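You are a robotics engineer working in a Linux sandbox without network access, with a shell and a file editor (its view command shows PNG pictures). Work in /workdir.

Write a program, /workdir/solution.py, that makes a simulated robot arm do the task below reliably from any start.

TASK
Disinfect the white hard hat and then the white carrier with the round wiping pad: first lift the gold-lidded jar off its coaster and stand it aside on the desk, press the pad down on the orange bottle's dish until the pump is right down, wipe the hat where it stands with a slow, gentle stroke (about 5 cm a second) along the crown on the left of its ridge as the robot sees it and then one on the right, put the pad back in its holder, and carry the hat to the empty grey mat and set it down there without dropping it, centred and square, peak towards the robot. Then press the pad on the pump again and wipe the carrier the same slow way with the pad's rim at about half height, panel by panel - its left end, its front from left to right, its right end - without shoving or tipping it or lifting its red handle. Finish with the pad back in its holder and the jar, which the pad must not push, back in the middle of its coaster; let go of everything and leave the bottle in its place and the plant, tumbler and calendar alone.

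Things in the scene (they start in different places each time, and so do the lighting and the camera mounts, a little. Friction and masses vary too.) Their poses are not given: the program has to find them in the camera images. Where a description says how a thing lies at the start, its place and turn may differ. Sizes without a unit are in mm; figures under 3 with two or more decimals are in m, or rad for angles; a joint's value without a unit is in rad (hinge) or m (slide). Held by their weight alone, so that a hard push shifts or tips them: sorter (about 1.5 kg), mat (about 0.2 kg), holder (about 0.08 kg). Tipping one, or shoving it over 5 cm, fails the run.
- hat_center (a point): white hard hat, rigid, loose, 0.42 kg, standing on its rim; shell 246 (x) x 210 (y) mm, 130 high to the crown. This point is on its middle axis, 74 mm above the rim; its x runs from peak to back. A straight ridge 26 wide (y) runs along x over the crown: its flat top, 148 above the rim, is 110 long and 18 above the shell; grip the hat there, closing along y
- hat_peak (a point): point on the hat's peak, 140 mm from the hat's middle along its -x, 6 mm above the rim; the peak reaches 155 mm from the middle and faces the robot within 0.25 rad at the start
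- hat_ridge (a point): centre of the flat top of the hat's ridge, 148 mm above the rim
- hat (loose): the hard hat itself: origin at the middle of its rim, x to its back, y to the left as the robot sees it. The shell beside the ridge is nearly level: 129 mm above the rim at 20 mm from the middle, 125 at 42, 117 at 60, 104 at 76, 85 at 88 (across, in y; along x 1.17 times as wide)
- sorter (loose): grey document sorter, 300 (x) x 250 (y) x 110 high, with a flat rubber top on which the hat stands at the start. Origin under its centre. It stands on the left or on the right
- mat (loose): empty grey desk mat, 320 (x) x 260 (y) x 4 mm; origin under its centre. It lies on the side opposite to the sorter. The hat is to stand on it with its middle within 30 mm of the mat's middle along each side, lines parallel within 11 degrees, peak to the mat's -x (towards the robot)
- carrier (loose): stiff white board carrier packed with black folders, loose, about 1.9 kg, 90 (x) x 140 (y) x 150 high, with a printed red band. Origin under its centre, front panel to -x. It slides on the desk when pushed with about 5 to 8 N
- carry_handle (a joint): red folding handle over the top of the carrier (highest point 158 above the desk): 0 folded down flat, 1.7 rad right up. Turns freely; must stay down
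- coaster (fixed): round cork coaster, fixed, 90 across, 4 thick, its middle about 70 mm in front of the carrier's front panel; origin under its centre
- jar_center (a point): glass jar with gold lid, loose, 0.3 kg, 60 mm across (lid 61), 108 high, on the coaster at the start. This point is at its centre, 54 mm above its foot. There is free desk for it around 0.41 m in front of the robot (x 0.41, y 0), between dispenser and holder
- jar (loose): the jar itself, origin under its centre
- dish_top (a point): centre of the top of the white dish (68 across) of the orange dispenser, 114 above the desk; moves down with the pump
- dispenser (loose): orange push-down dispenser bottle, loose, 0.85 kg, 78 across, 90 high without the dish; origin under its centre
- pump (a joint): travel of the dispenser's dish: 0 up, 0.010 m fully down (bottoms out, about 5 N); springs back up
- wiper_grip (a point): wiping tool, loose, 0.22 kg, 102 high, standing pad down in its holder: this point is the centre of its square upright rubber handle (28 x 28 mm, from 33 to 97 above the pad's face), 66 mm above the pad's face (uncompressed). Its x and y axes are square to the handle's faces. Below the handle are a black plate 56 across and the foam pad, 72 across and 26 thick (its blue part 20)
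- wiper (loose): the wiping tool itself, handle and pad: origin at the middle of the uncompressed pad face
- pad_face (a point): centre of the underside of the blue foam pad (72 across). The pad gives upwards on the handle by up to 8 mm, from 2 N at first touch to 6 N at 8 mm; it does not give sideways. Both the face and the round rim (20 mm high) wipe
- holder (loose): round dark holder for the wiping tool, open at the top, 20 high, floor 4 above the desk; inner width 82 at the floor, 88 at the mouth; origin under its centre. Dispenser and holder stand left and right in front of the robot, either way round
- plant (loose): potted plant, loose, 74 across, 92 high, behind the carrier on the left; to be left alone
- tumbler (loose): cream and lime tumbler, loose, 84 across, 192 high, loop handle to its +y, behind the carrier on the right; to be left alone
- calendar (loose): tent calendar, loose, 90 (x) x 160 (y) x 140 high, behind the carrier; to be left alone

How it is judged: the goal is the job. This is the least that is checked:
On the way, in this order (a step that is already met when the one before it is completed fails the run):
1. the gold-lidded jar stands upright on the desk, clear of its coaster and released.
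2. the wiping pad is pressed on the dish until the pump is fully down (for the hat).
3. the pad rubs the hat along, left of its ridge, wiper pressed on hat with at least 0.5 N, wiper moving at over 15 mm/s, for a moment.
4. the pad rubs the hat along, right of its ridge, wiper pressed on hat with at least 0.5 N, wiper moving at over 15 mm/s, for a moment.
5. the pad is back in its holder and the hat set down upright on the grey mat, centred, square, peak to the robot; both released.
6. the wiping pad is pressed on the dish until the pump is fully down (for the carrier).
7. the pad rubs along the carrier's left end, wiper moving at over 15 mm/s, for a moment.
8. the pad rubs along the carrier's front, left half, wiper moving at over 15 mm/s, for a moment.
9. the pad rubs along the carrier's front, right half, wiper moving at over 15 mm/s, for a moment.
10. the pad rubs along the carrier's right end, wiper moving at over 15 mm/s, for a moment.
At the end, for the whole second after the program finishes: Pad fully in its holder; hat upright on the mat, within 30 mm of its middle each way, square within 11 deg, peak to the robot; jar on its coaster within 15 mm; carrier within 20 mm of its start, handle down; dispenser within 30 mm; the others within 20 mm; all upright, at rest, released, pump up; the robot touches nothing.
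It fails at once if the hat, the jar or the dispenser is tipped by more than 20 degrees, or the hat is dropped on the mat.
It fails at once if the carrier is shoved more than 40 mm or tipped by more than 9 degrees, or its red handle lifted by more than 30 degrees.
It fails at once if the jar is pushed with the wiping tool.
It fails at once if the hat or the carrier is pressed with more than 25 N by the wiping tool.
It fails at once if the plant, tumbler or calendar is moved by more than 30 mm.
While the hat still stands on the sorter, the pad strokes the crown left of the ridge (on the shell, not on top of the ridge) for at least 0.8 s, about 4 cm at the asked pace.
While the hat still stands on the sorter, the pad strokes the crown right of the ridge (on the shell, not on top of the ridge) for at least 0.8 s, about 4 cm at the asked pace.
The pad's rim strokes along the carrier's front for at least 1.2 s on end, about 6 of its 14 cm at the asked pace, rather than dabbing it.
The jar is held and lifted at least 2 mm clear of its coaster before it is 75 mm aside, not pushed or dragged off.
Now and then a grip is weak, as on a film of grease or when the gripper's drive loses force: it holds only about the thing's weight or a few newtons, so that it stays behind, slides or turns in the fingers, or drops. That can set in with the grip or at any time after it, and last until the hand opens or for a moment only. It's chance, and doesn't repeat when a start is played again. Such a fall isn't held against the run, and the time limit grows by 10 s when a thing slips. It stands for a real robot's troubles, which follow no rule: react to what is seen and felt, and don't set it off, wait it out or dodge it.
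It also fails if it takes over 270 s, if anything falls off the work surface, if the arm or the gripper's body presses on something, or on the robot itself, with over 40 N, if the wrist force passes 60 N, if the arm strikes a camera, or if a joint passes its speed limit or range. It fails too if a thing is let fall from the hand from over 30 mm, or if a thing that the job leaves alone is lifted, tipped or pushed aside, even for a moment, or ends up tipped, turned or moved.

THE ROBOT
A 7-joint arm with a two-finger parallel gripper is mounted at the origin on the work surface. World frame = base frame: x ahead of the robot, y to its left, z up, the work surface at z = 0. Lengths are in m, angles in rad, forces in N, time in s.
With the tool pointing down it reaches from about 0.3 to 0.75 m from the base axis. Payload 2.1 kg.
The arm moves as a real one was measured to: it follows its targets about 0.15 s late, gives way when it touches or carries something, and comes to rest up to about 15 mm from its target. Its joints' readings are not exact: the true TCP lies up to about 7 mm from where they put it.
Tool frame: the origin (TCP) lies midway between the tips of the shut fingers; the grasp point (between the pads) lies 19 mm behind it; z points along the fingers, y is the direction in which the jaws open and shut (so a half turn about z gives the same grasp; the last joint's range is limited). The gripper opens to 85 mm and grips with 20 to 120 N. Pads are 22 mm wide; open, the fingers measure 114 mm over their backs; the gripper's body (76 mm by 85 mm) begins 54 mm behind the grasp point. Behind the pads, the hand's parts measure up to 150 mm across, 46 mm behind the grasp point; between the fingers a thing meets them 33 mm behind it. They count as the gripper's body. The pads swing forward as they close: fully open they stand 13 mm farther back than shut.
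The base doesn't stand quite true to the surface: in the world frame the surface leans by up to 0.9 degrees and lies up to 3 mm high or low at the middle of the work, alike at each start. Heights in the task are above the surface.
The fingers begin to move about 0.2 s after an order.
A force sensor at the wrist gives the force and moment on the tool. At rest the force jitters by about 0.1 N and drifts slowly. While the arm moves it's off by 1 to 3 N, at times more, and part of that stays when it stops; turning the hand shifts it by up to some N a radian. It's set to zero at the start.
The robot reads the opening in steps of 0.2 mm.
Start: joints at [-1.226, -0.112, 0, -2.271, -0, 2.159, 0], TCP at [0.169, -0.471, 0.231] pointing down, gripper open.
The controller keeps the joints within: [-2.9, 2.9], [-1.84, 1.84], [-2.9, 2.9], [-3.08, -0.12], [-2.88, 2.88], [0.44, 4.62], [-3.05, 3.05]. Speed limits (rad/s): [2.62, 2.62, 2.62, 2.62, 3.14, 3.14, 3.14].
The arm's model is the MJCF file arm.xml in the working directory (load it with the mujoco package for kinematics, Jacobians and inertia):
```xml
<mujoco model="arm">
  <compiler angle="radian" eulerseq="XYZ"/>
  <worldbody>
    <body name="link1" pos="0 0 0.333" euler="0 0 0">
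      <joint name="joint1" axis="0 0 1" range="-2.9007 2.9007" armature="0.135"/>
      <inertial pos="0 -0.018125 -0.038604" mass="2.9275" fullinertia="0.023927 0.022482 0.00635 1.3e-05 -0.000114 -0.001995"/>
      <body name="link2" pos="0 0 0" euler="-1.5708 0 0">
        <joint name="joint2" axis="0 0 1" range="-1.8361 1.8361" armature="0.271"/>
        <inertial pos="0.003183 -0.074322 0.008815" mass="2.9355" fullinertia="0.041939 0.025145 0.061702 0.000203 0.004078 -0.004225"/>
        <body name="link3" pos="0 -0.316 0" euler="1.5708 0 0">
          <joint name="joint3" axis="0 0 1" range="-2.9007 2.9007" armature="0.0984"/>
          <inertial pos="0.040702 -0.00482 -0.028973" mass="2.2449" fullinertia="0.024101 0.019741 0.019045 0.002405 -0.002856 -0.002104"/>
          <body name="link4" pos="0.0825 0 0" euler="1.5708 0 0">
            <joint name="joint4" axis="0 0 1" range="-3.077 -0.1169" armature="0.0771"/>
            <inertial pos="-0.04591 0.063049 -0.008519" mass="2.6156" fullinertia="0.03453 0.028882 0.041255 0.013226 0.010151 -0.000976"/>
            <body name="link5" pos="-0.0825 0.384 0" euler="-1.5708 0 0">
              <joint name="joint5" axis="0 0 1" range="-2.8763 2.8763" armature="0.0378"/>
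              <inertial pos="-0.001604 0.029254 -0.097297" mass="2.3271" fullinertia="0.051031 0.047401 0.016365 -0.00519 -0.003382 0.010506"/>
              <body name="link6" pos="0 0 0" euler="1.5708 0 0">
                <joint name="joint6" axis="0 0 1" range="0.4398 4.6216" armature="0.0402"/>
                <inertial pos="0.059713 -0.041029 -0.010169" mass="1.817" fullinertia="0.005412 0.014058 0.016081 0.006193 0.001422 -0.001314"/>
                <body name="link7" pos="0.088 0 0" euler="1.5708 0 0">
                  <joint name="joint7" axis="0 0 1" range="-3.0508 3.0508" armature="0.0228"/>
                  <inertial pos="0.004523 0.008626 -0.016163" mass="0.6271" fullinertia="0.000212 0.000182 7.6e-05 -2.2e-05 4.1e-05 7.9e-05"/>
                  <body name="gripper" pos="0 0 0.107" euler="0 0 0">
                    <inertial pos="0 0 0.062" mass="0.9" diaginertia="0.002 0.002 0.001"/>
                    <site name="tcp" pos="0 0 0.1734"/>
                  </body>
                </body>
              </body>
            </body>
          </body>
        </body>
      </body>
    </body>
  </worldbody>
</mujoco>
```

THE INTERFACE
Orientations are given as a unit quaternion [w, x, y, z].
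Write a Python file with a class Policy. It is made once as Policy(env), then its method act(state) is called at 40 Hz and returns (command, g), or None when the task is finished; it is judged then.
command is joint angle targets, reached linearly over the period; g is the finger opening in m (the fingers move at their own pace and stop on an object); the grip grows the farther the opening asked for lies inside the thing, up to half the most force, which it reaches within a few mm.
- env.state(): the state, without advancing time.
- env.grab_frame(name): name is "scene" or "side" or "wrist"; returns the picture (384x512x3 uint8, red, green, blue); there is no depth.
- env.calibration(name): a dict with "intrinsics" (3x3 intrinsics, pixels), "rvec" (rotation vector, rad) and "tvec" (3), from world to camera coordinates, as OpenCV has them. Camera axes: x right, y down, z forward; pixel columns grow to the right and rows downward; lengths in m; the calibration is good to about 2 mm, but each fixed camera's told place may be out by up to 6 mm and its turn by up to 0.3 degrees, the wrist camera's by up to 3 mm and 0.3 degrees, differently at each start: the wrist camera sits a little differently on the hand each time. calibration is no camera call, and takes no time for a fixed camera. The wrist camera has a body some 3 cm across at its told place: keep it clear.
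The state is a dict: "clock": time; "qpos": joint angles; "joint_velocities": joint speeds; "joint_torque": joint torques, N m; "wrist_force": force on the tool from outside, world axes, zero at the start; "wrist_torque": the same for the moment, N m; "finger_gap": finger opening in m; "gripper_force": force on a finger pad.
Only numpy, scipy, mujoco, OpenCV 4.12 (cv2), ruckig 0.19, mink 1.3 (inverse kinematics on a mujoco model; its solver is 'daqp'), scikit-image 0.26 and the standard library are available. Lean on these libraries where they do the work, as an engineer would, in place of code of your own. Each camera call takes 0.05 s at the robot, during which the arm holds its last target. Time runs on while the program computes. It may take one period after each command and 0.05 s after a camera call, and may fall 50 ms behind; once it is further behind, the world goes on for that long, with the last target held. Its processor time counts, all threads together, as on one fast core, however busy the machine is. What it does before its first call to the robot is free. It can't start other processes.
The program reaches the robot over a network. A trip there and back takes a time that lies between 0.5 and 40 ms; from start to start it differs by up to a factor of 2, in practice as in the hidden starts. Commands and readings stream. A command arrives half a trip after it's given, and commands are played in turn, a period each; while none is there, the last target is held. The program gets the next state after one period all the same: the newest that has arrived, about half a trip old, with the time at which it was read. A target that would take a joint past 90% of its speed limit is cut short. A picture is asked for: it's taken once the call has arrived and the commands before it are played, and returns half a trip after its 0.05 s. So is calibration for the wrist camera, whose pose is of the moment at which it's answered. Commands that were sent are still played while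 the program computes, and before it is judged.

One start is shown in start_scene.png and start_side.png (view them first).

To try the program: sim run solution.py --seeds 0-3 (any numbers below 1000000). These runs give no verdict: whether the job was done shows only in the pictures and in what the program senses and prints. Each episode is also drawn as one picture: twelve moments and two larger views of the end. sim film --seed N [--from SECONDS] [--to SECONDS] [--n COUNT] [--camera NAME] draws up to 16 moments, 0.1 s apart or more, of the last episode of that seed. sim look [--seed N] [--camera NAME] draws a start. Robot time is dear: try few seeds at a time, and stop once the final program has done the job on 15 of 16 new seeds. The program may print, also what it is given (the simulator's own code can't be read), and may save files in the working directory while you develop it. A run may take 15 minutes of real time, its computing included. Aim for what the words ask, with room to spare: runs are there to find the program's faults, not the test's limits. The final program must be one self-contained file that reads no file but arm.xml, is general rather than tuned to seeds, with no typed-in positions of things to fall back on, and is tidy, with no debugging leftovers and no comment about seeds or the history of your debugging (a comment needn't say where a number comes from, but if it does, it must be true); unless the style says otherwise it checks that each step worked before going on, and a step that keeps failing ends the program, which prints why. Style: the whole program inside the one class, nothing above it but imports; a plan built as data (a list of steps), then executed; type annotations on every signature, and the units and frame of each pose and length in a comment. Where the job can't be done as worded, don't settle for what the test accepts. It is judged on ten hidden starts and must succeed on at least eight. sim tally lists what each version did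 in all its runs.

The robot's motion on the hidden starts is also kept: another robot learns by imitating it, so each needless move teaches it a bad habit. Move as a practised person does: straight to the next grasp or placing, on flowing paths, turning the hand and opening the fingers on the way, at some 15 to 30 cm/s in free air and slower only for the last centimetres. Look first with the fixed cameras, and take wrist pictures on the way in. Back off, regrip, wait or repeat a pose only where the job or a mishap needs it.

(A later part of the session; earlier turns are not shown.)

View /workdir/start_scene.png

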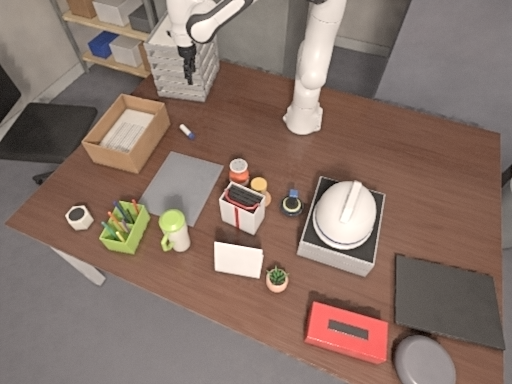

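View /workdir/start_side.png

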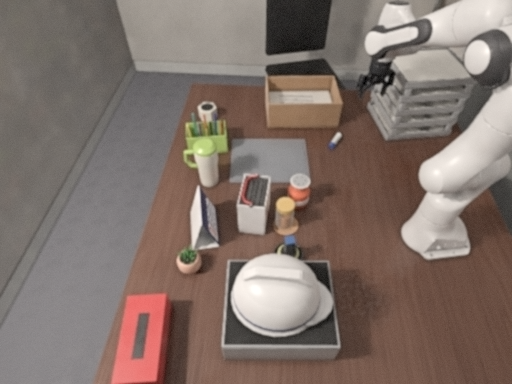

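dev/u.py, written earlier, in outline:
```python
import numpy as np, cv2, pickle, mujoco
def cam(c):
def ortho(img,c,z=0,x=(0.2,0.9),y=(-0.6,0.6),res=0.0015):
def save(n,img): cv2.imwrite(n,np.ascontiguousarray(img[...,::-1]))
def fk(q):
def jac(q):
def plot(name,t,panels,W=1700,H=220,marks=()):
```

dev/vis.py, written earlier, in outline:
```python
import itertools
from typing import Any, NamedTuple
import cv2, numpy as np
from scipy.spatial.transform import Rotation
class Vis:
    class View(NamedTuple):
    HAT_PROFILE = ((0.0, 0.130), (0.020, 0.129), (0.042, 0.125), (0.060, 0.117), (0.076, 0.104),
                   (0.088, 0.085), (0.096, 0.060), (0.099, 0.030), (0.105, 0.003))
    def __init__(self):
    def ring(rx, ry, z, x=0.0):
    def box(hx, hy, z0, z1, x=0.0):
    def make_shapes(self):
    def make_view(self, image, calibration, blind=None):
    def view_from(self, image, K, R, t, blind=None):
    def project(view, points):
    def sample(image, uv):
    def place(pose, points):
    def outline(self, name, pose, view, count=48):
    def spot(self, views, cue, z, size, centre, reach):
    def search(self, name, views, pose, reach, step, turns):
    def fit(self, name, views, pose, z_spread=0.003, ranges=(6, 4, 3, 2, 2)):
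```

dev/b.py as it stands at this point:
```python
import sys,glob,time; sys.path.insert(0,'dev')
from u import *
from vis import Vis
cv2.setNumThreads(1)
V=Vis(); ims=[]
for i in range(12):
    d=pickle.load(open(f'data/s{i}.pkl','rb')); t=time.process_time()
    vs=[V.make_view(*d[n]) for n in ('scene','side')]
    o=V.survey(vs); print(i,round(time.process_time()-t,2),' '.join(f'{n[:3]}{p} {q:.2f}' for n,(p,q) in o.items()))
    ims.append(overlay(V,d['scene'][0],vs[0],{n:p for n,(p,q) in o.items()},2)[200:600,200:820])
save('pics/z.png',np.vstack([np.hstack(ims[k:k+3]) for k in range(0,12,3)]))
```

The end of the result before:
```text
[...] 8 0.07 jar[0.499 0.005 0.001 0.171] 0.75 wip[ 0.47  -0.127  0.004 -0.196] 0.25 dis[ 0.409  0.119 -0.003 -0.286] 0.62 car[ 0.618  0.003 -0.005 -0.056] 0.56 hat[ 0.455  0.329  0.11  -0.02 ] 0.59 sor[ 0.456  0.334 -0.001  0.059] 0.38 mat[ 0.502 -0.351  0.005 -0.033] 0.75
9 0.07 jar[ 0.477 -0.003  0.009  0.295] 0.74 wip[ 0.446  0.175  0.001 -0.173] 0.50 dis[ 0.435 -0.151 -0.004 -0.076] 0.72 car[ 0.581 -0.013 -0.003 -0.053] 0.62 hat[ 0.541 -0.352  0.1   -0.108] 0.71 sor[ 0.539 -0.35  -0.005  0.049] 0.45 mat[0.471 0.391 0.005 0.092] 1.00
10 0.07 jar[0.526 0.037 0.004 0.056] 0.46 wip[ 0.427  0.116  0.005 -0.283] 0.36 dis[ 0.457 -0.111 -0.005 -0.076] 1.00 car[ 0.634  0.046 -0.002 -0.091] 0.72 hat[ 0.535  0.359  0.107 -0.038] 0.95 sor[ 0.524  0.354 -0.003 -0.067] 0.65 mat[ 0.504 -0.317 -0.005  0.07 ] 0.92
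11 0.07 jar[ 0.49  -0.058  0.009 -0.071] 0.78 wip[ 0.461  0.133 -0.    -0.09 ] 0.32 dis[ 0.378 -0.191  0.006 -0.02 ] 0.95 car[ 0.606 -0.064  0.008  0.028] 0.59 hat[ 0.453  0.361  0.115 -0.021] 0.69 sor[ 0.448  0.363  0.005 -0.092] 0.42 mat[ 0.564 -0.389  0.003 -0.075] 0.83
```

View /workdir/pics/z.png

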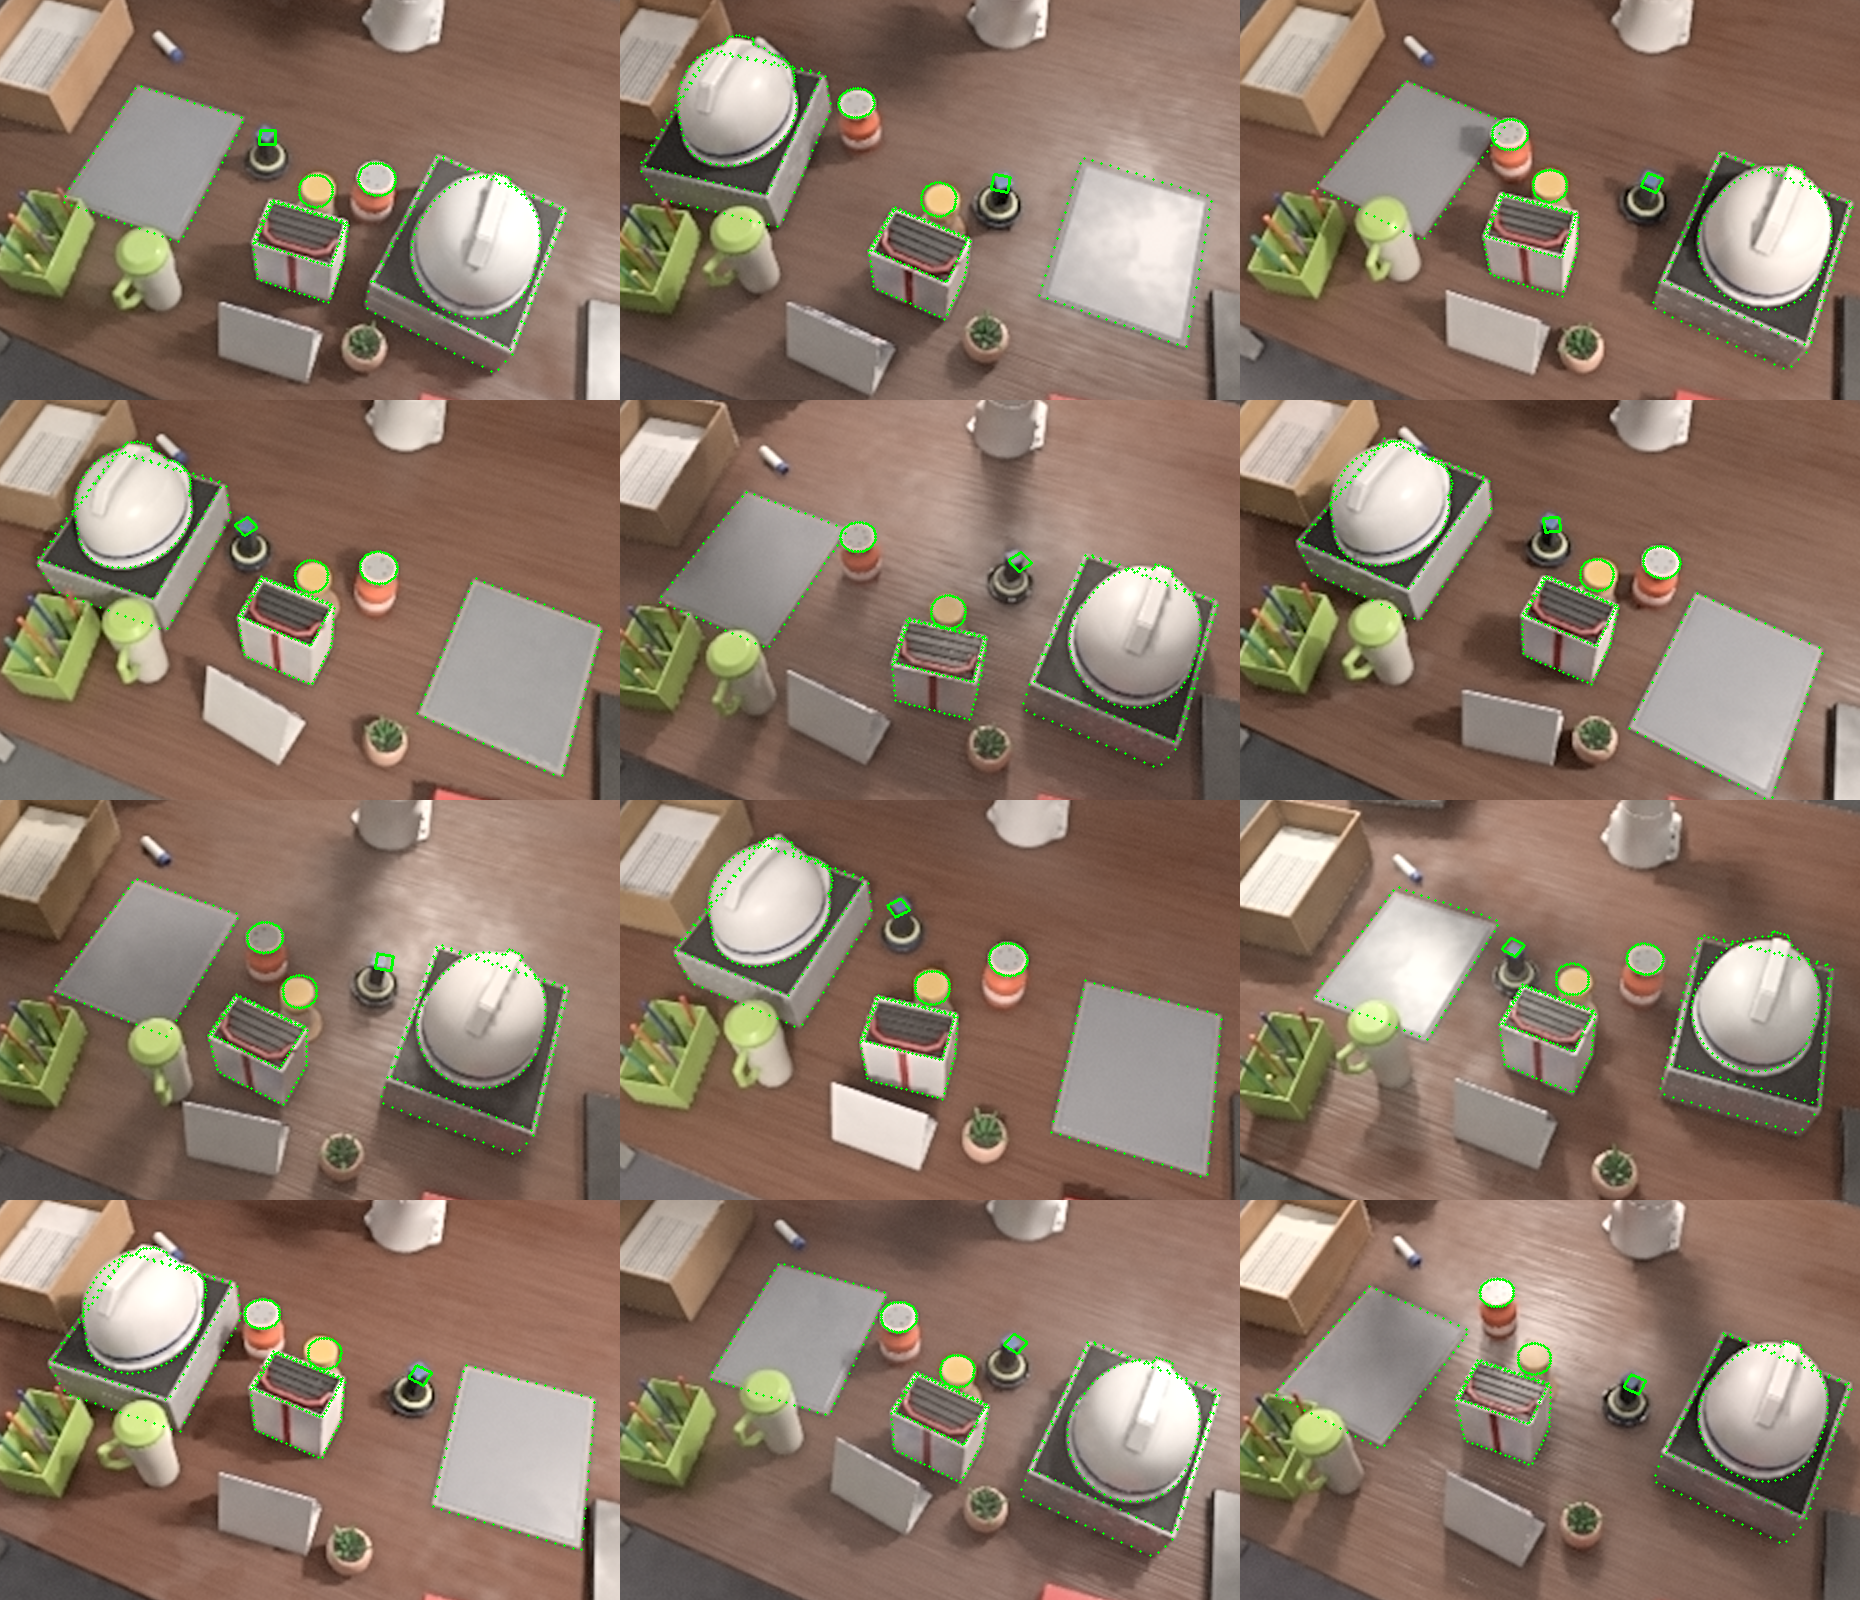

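```bash
cd /workdir; cat > dev/b.py <<'E'
import sys,glob,time; sys.path.insert(0,'dev')
from u import *
from vis import Vis
V=Vis(); ims=[]
V.shapes['fingers']=[('dark',V.box(0.011,0.0035,-0.050,-0.013)+(0,s*0.0462,0)) for s in (1,-1)]
blind=np.zeros((384,512),'f4'); blind[292:]=1
def toolview(img,c,q,blind):
    K,R,t=cam(c); p,Rt=fk(q); return V.view_from(img,K,R@Rt,R@p+t,blind)
for i in range(12):
    d=pickle.load(open(f'data/s{i}.pkl','rb'))
    v=toolview(*d['wrist'],d['st']['qpos'],blind)
    p=V.search('fingers',[v],np.zeros(4),(0.006,0.006),0.001,(0,))
    p,q=V.fit('fingers',[v],p,ranges=(3,2,2)); print(i,p*1000,q)
    ims.append(overlay(V,d['wrist'][0],v,{'fingers':p},3,96)[690:930,400:1300])
save('pics/z.png',np.vstack([np.hstack(ims[k:k+2]) for k in range(0,12,2)]))
for f in sorted(glob.glob('data/p1_*')):
    log,pics=pickle.load(open(f,'rb'))
    o=V.survey([V.make_view(*p[1:3]) for p in pics[:2]])
    for n in o:
        print(n,o[n][0])
        for k,p in enumerate(pics):
            if p[0]!='wrist': continue
            v=V.make_view(*p[1:3]); uv=V.project(v,o[n][0][:3]+(0,0,0.1*(n!='mat')))
            if not(40<uv[0]<470 and 30<uv[1]<300): continue
            r=V.search(n,[v],o[n][0],(0.018,0.018),0.003,np.linspace(-.7,.7,8) if n=='wiper' else (0,))
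            r,q=V.fit(n,[v],r,z_spread=0.01); print('    ',k,r*1000,round(q,2))
E
OMP_NUM_THREADS=1 python dev/b.py
```

View /workdir/pics/z.png

```text
0 [ 5.019  4.078 -2.005  7.247] 0.38
1 [ 5.139 -3.401 -0.607 -6.84 ] 0.39215686274509803
2 [ 5.576  4.976 -1.358  7.858] 0.36
3 [ 3.113  4.784 -2.215 10.812] 0.4528301886792453
4 [ 3.113 -5.689 -0.407  7.778] 0.34545454545454546
5 [  1.333   5.521   0.283 -31.532] 0.2833333333333333
6 [ 4.372 -5.792 -1.603 -9.043] 0.3333333333333333
7 [-2.026  0.784 -3.371 12.07 ] 0.43333333333333335
8 [ 6.718 -1.887  3.632 -1.401] 0.5185185185185185
9 [ 3.036  3.993 -2.462  6.129] 0.3584905660377358
10 [-0.35   1.958 -1.627 -8.765] 0.4576271186440678
11 [ 0.176 -0.828 -1.875  0.981] 0.41379310344827586
jar [0.546 0.008 0.004 0.114]
     2 [548.593  -2.738  18.633   3.48 ] 1.0
     3 [551.505   3.065  12.128 454.419] 0.94
     4 [548.6     6.047  17.959 -16.488] 0.75
     5 [545.302   4.623  18.097  31.124] 0.52
     6 [ 546.701   -3.212   14.824 -254.433] 0.29
     8 [546.721  -4.36   24.679 522.106] 0.94
     9 [542.093  17.181  39.732  99.097] 1.0
     12 [544.529  13.671  28.663  23.909] 1.0
     13 [553.417 -12.972  13.218  71.474] 1.0
wiper [ 0.467 -0.125  0.001  0.396]
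     2 [ 473.737 -144.99     0.752 -217.68 ] 1.0
     3 [ 474.337 -140.409   -0.261 -260.069] 0.94
     4 [ 473.61  -143.519   -0.231 -215.412] 0.94
     5 [ 475.089 -143.839    1.778 -206.736] 0.85
     6 [ 479.082 -140.191   -6.462 -230.735] 0.9
     7 [ 471.784 -137.434    2.528 -247.661] 0.77
     8 [ 472.589 -145.188    3.861 -242.952] 0.85
     13 [ 477.472 -141.038  -11.616 1311.814] 0.81
dispenser [ 0.484  0.106  0.005 -0.01 ]
     2 [496.579  89.237   5.028 -62.97 ] 0.98
     3 [497.113  96.509  -0.148  70.506] 0.9
     4 [494.873  96.03    5.299  -4.96 ] 0.98
     5 [495.444  94.691   4.497  64.257] 0.98
     8 [496.089  87.182   8.069  13.113] 0.98
     9 [492.422  94.016  11.579 -17.334] 1.0
     12 [492.548  94.531   9.273 -10.672] 1.0
carrier [0.659 0.027 0.002 0.068]
     2 [669.298   7.801   8.372  67.683] 0.54
     8 [689.73   43.024 -20.829  61.038] 0.44
     9 [667.803   8.938  10.232  46.816] 0.74
     12 [667.648  11.048  10.368  49.845] 0.69
     13 [676.594   6.576  -4.551  69.372] 0.62
hat [0.56  0.308 0.114 0.008]
     9 [575.904 293.238 116.803 -12.612] 0.54
     12 [574.869 295.686 116.058   3.217] 0.6
sorter [ 0.547  0.303  0.005 -0.1  ]
     5 [ 561.875  286.284   15.524 -117.091] 0.86
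     8 [ 565.837  278.478   16.124 -124.541] 0.49
     9 [ 563.93   289.27     6.885 -128.739] 0.65
     12 [ 562.879  290.978    4.027 -125.888] 0.59
mat [ 0.542 -0.349 -0.002  0.045]
     2 [ 542.67  -362.695   16.019   11.812] 0.97
     6 [ 545.656 -360.157   10.568   18.43 ] 0.64
     8 [ 541.572 -364.092   17.114    9.267] 1.0
     13 [ 545.04  -367.897    6.55    11.012] 1.0
jar [0.566 0.029 0.001 0.162]
     2 [563.011  17.612  19.182 344.96 ] 0.98
     3 [566.237  23.374  12.374 214.359] 0.94
     4 [565.554  25.838  13.576 150.055] 0.94
     5 [567.208  22.977   8.465 174.08 ] 0.98
     8 [561.724  15.77   23.801 258.164] 1.0
     9 [559.267  33.008  31.789 221.11 ] 1.0
     12 [559.438  34.048  27.764 118.152] 0.98
wiper [ 0.487  0.122 -0.01   0.133]
     2 [506.484 120.211 -31.934 609.723] 0.96
     3 [498.153 124.712 -18.153 609.934] 0.96
     4 [495.035 117.165  -4.008 606.941] 0.92
     5 [501.752 117.242 -13.59  613.228] 0.94
     8 [507.989 119.448 -37.446 610.191] 0.96
     9 [494.596 106.549 -11.946 565.735] 0.9
     12 [494.135 107.759  -8.23  561.507] 0.88
dispenser [ 0.418 -0.192 -0.003  0.141]
     2 [ 416.422 -203.247    6.069  147.3  ] 1.0
     3 [ 416.558 -200.011    3.116   84.746] 1.0
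     6 [ 418.603 -200.479    2.265  163.859] 1.0
     7 [ 418.619 -196.113    1.775   99.192] 1.0
     8 [ 415.957 -203.741    7.721  120.437] 1.0
     13 [ 419.718 -203.711    0.558  114.504] 1.0
carrier [ 0.684  0.037 -0.001 -0.087]
     8 [703.485  28.138 -11.536 -80.473] 0.26
     9 [ 686.204   17.565    8.702 -126.848] 0.75
     12 [ 685.795   19.534    9.64  -123.105] 0.56
     13 [ 696.773   19.749   -8.509 -102.7  ] 0.76
hat [ 0.518 -0.39   0.104  0.061]
     13 [ 513.444 -407.34   112.22    20.374] 0.74
sorter [ 0.532 -0.391 -0.002  0.097]
     13 [ 524.102 -411.751    1.535   54.627] 0.67
mat [ 0.479  0.381  0.003 -0.018]
     8 [498.257 363.393  -0.081 -53.571] 1.0
     9 [496.236 367.541   6.387 -52.137] 0.92
     12 [495.291 368.701   5.612 -48.51 ] 0.9
```

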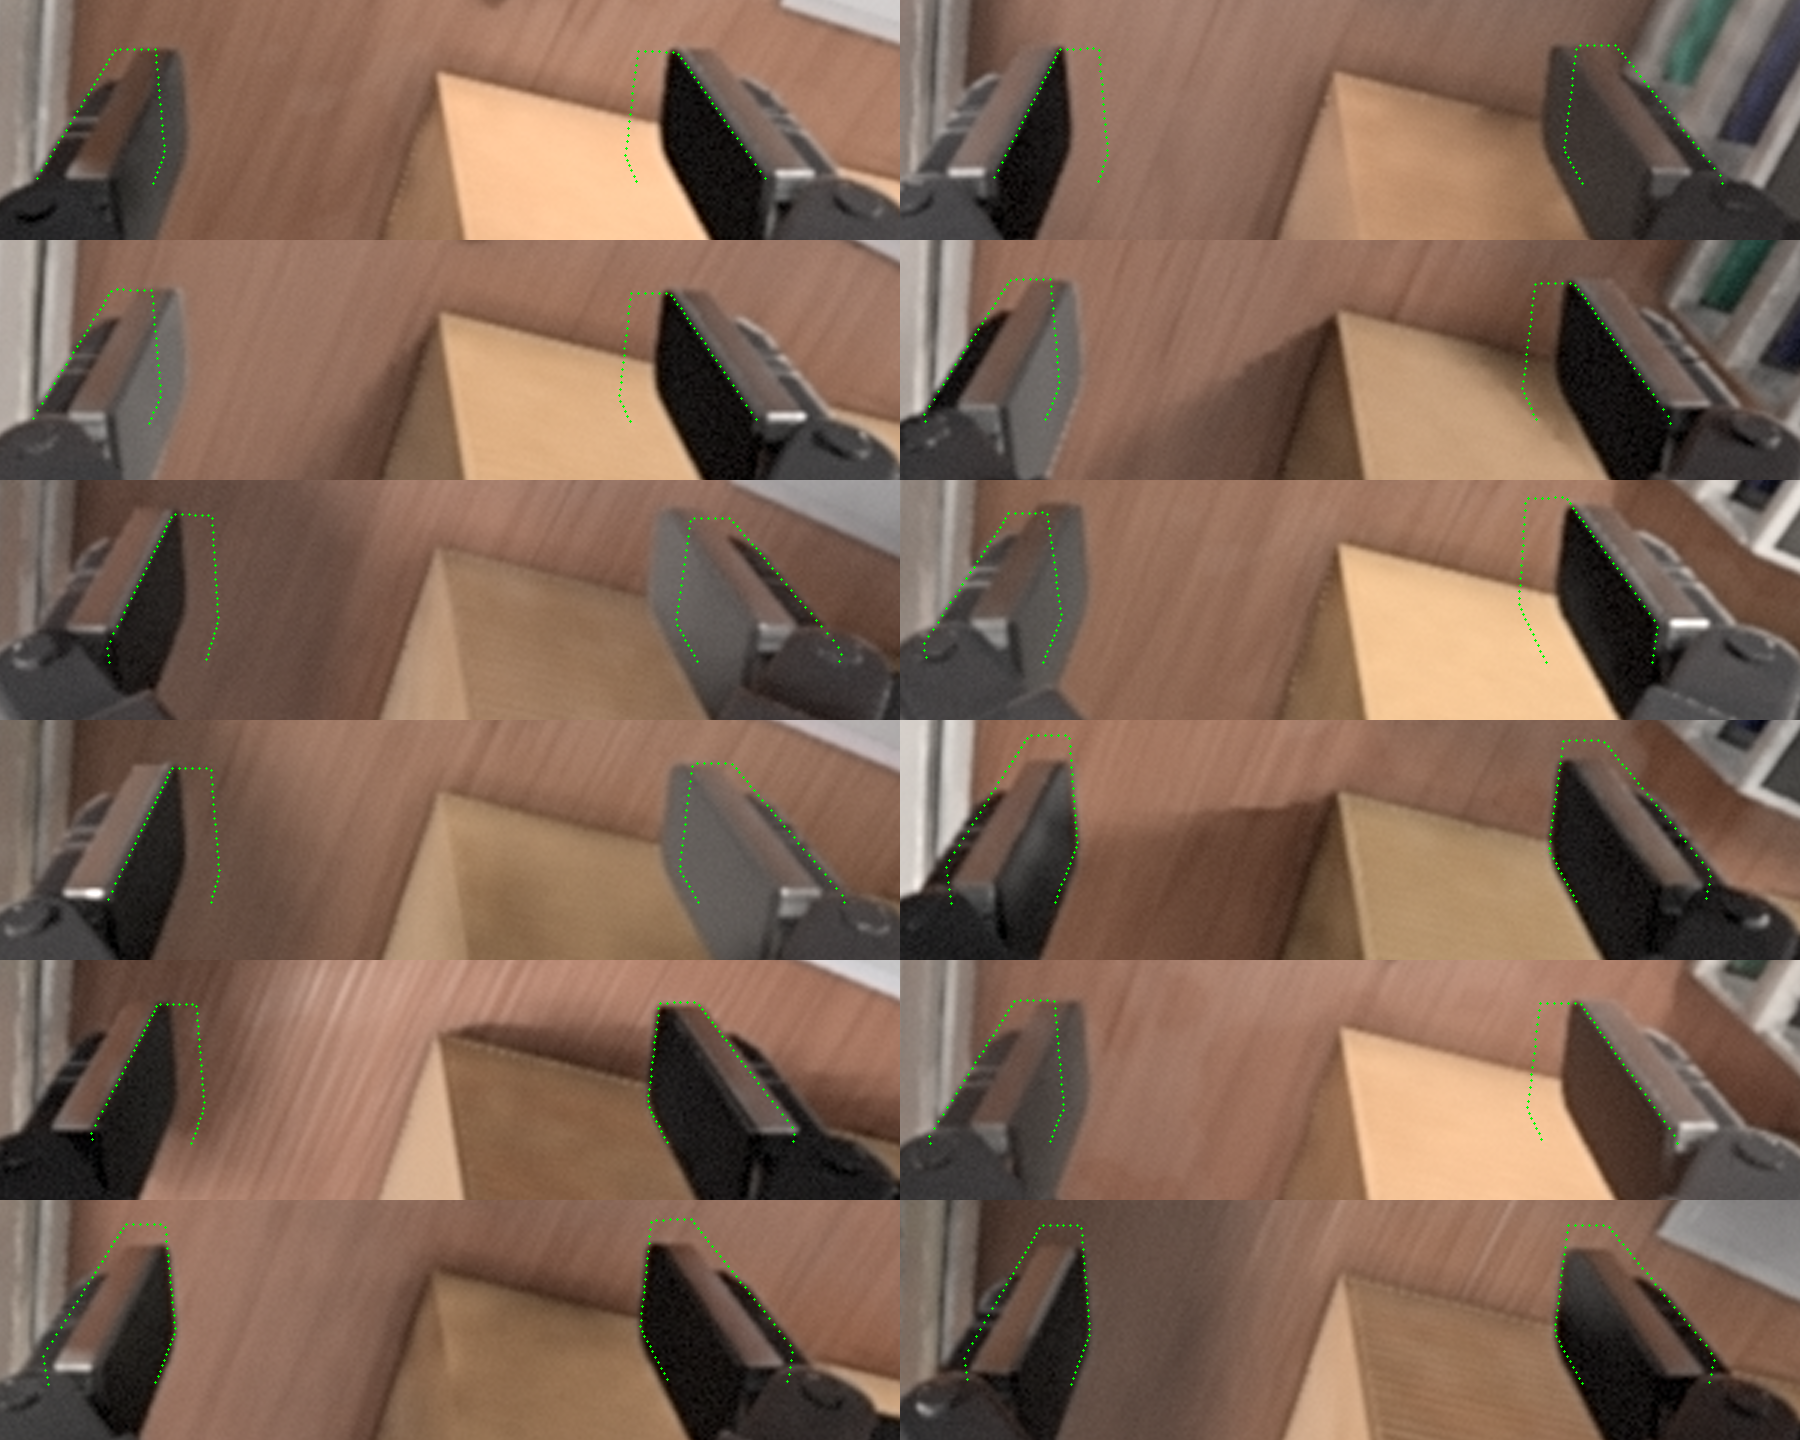

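```bash
cd /workdir; cat > dev/ba.py <<'E'
import sys,glob,time; sys.path.insert(0,'dev')
from u import *
from vis import Vis
from scipy.optimize import least_squares
from scipy.spatial.transform import Rotation as Rot
V=Vis()
def box(hx,hy,z): return np.array([[a*hx,b*hy,z] for a in(1,-1) for b in (1,-1)])
KP={'jar':np.array([[0,0,.108]]),'wiper':np.array([[0,0,.102]]),'dispenser':np.array([[0,0,.114]]),'mat':box(.16,.13,.004),'sorter':box(.145,.12,.11),'carrier':np.r_[box(.045,.07,.15),box(.045,.07,0)]}
for f in sys.argv[1:]:
    log,pics=pickle.load(open(f,'rb'))
    fixed=[V.make_view(*p[1:3]) for p in pics[:2]]
    o=V.survey(fixed); names=list(KP); obs=[]
    for k,p in enumerate(pics):
        if p[0]!='wrist': continue
        K,R,t=cam(p[2]); pp,Rt=fk(p[3]['qpos']); cpos=Rt.T@(-R.T@t-pp); cR=Rt.T@R.T
        v=V.make_view(*p[1:3])
        for n in names:
            uv=V.project(v,o[n][0][:3]+(0,0,0.1*(n!='mat')))
            if not(40<uv[0]<470 and 30<uv[1]<300): continue
            r=V.search(n,[v],o[n][0],(0.021,0.021),0.003,np.linspace(-.7,.7,8) if n=='wiper' else (0,))
            r,q=V.fit(n,[v],r,z_spread=0.01)
            if q>(0.85 if len(KP[n])==1 else 0.58): obs.append((k,n,V.project(v,V.place(r,KP[n])),1.0 if len(KP[n])==1 else 0.15))
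    def res(x):
        dq=x[:7]; out=[]
        for k,n,uv,w in obs:
            pp,Rt=fk(pics[k][3]['qpos']+dq); Rc=Rt@cR@Rot.from_rotvec(x[10:13]).as_matrix(); pc=pp+Rt@(cpos+x[7:10])
            i=13+4*names.index(n); P=(V.place(x[i:i+4],KP[n])-pc)@Rc@K.T; out.append(w*(P[:,:2]/P[:,2:]-uv).ravel()/0.4)
        out=[np.hstack(out),dq/0.03,x[7:10]/0.002,x[10:13]/0.003]+[(x[13+4*i:17+4*i]-o[n][0])/[.008,.008,.005,.01] for i,n in enumerate(names)]
        return np.hstack(out)
    x0=np.r_[np.zeros(13),np.hstack([o[n][0] for n in names])]
    s=least_squares(res,x0,loss='soft_l1',x_scale=0.01); sd=np.sqrt(np.diag(np.linalg.inv(s.jac.T@s.jac)))
    print(f,len(obs),s.cost,np.sum(res(x0)**2)/2,cpos); print('dq',s.x[:7]*1000,'sd',sd[:7]*1000); print('cam',s.x[7:13]*1000); print(((s.x-x0)[13:].reshape(-1,4)*1000).round(1))
E
OMP_NUM_THREADS=1 python dev/ba.py data/p1_*
```

```text
data/p1_379f74.pkl 29 23.65314556885702 13025.186610791872 [-0.078  0.007 -0.144]
dq [ -3.329  -2.782   4.698  -6.303  21.961  -0.873 -36.075] sd [6.914 6.782 3.601 4.862 2.753 3.755 4.488]
cam [-1.442 -0.608  0.575  1.411  1.592  0.086]
[[ 3.   3.1  0.9  0. ]
 [ 4.3 -6.3  0.   0. ]
 [ 5.2 -3.2 -2.3  0. ]
 [ 6.4 -0.9  2.8 -2. ]
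 [ 5.  -1.3  5.2  2.6]
 [ 6.8 -1.2 -0.6  7. ]]
data/p1_39e9e6.pkl 26 9.944172706442629 7311.423989552907 [-0.078  0.007 -0.144]
dq [  0.733   7.85    2.593   3.175  20.605  -4.917 -35.423] sd [7.177 6.944 3.734 4.427 2.552 3.122 4.514]
cam [-1.78  -1.926  0.817  0.485  1.122 -0.18 ]
[[-0.6  5.8  1.6  0. ]
 [ 0.5  2.6  8.3  0. ]
 [ 0.  -0.5  1.5  0. ]
 [ 0.8  0.7  0.6 -0.3]
 [-1.7 -4.1 -2.3 -3.5]
 [ 0.6  0.7 -0.3  1.2]]
```

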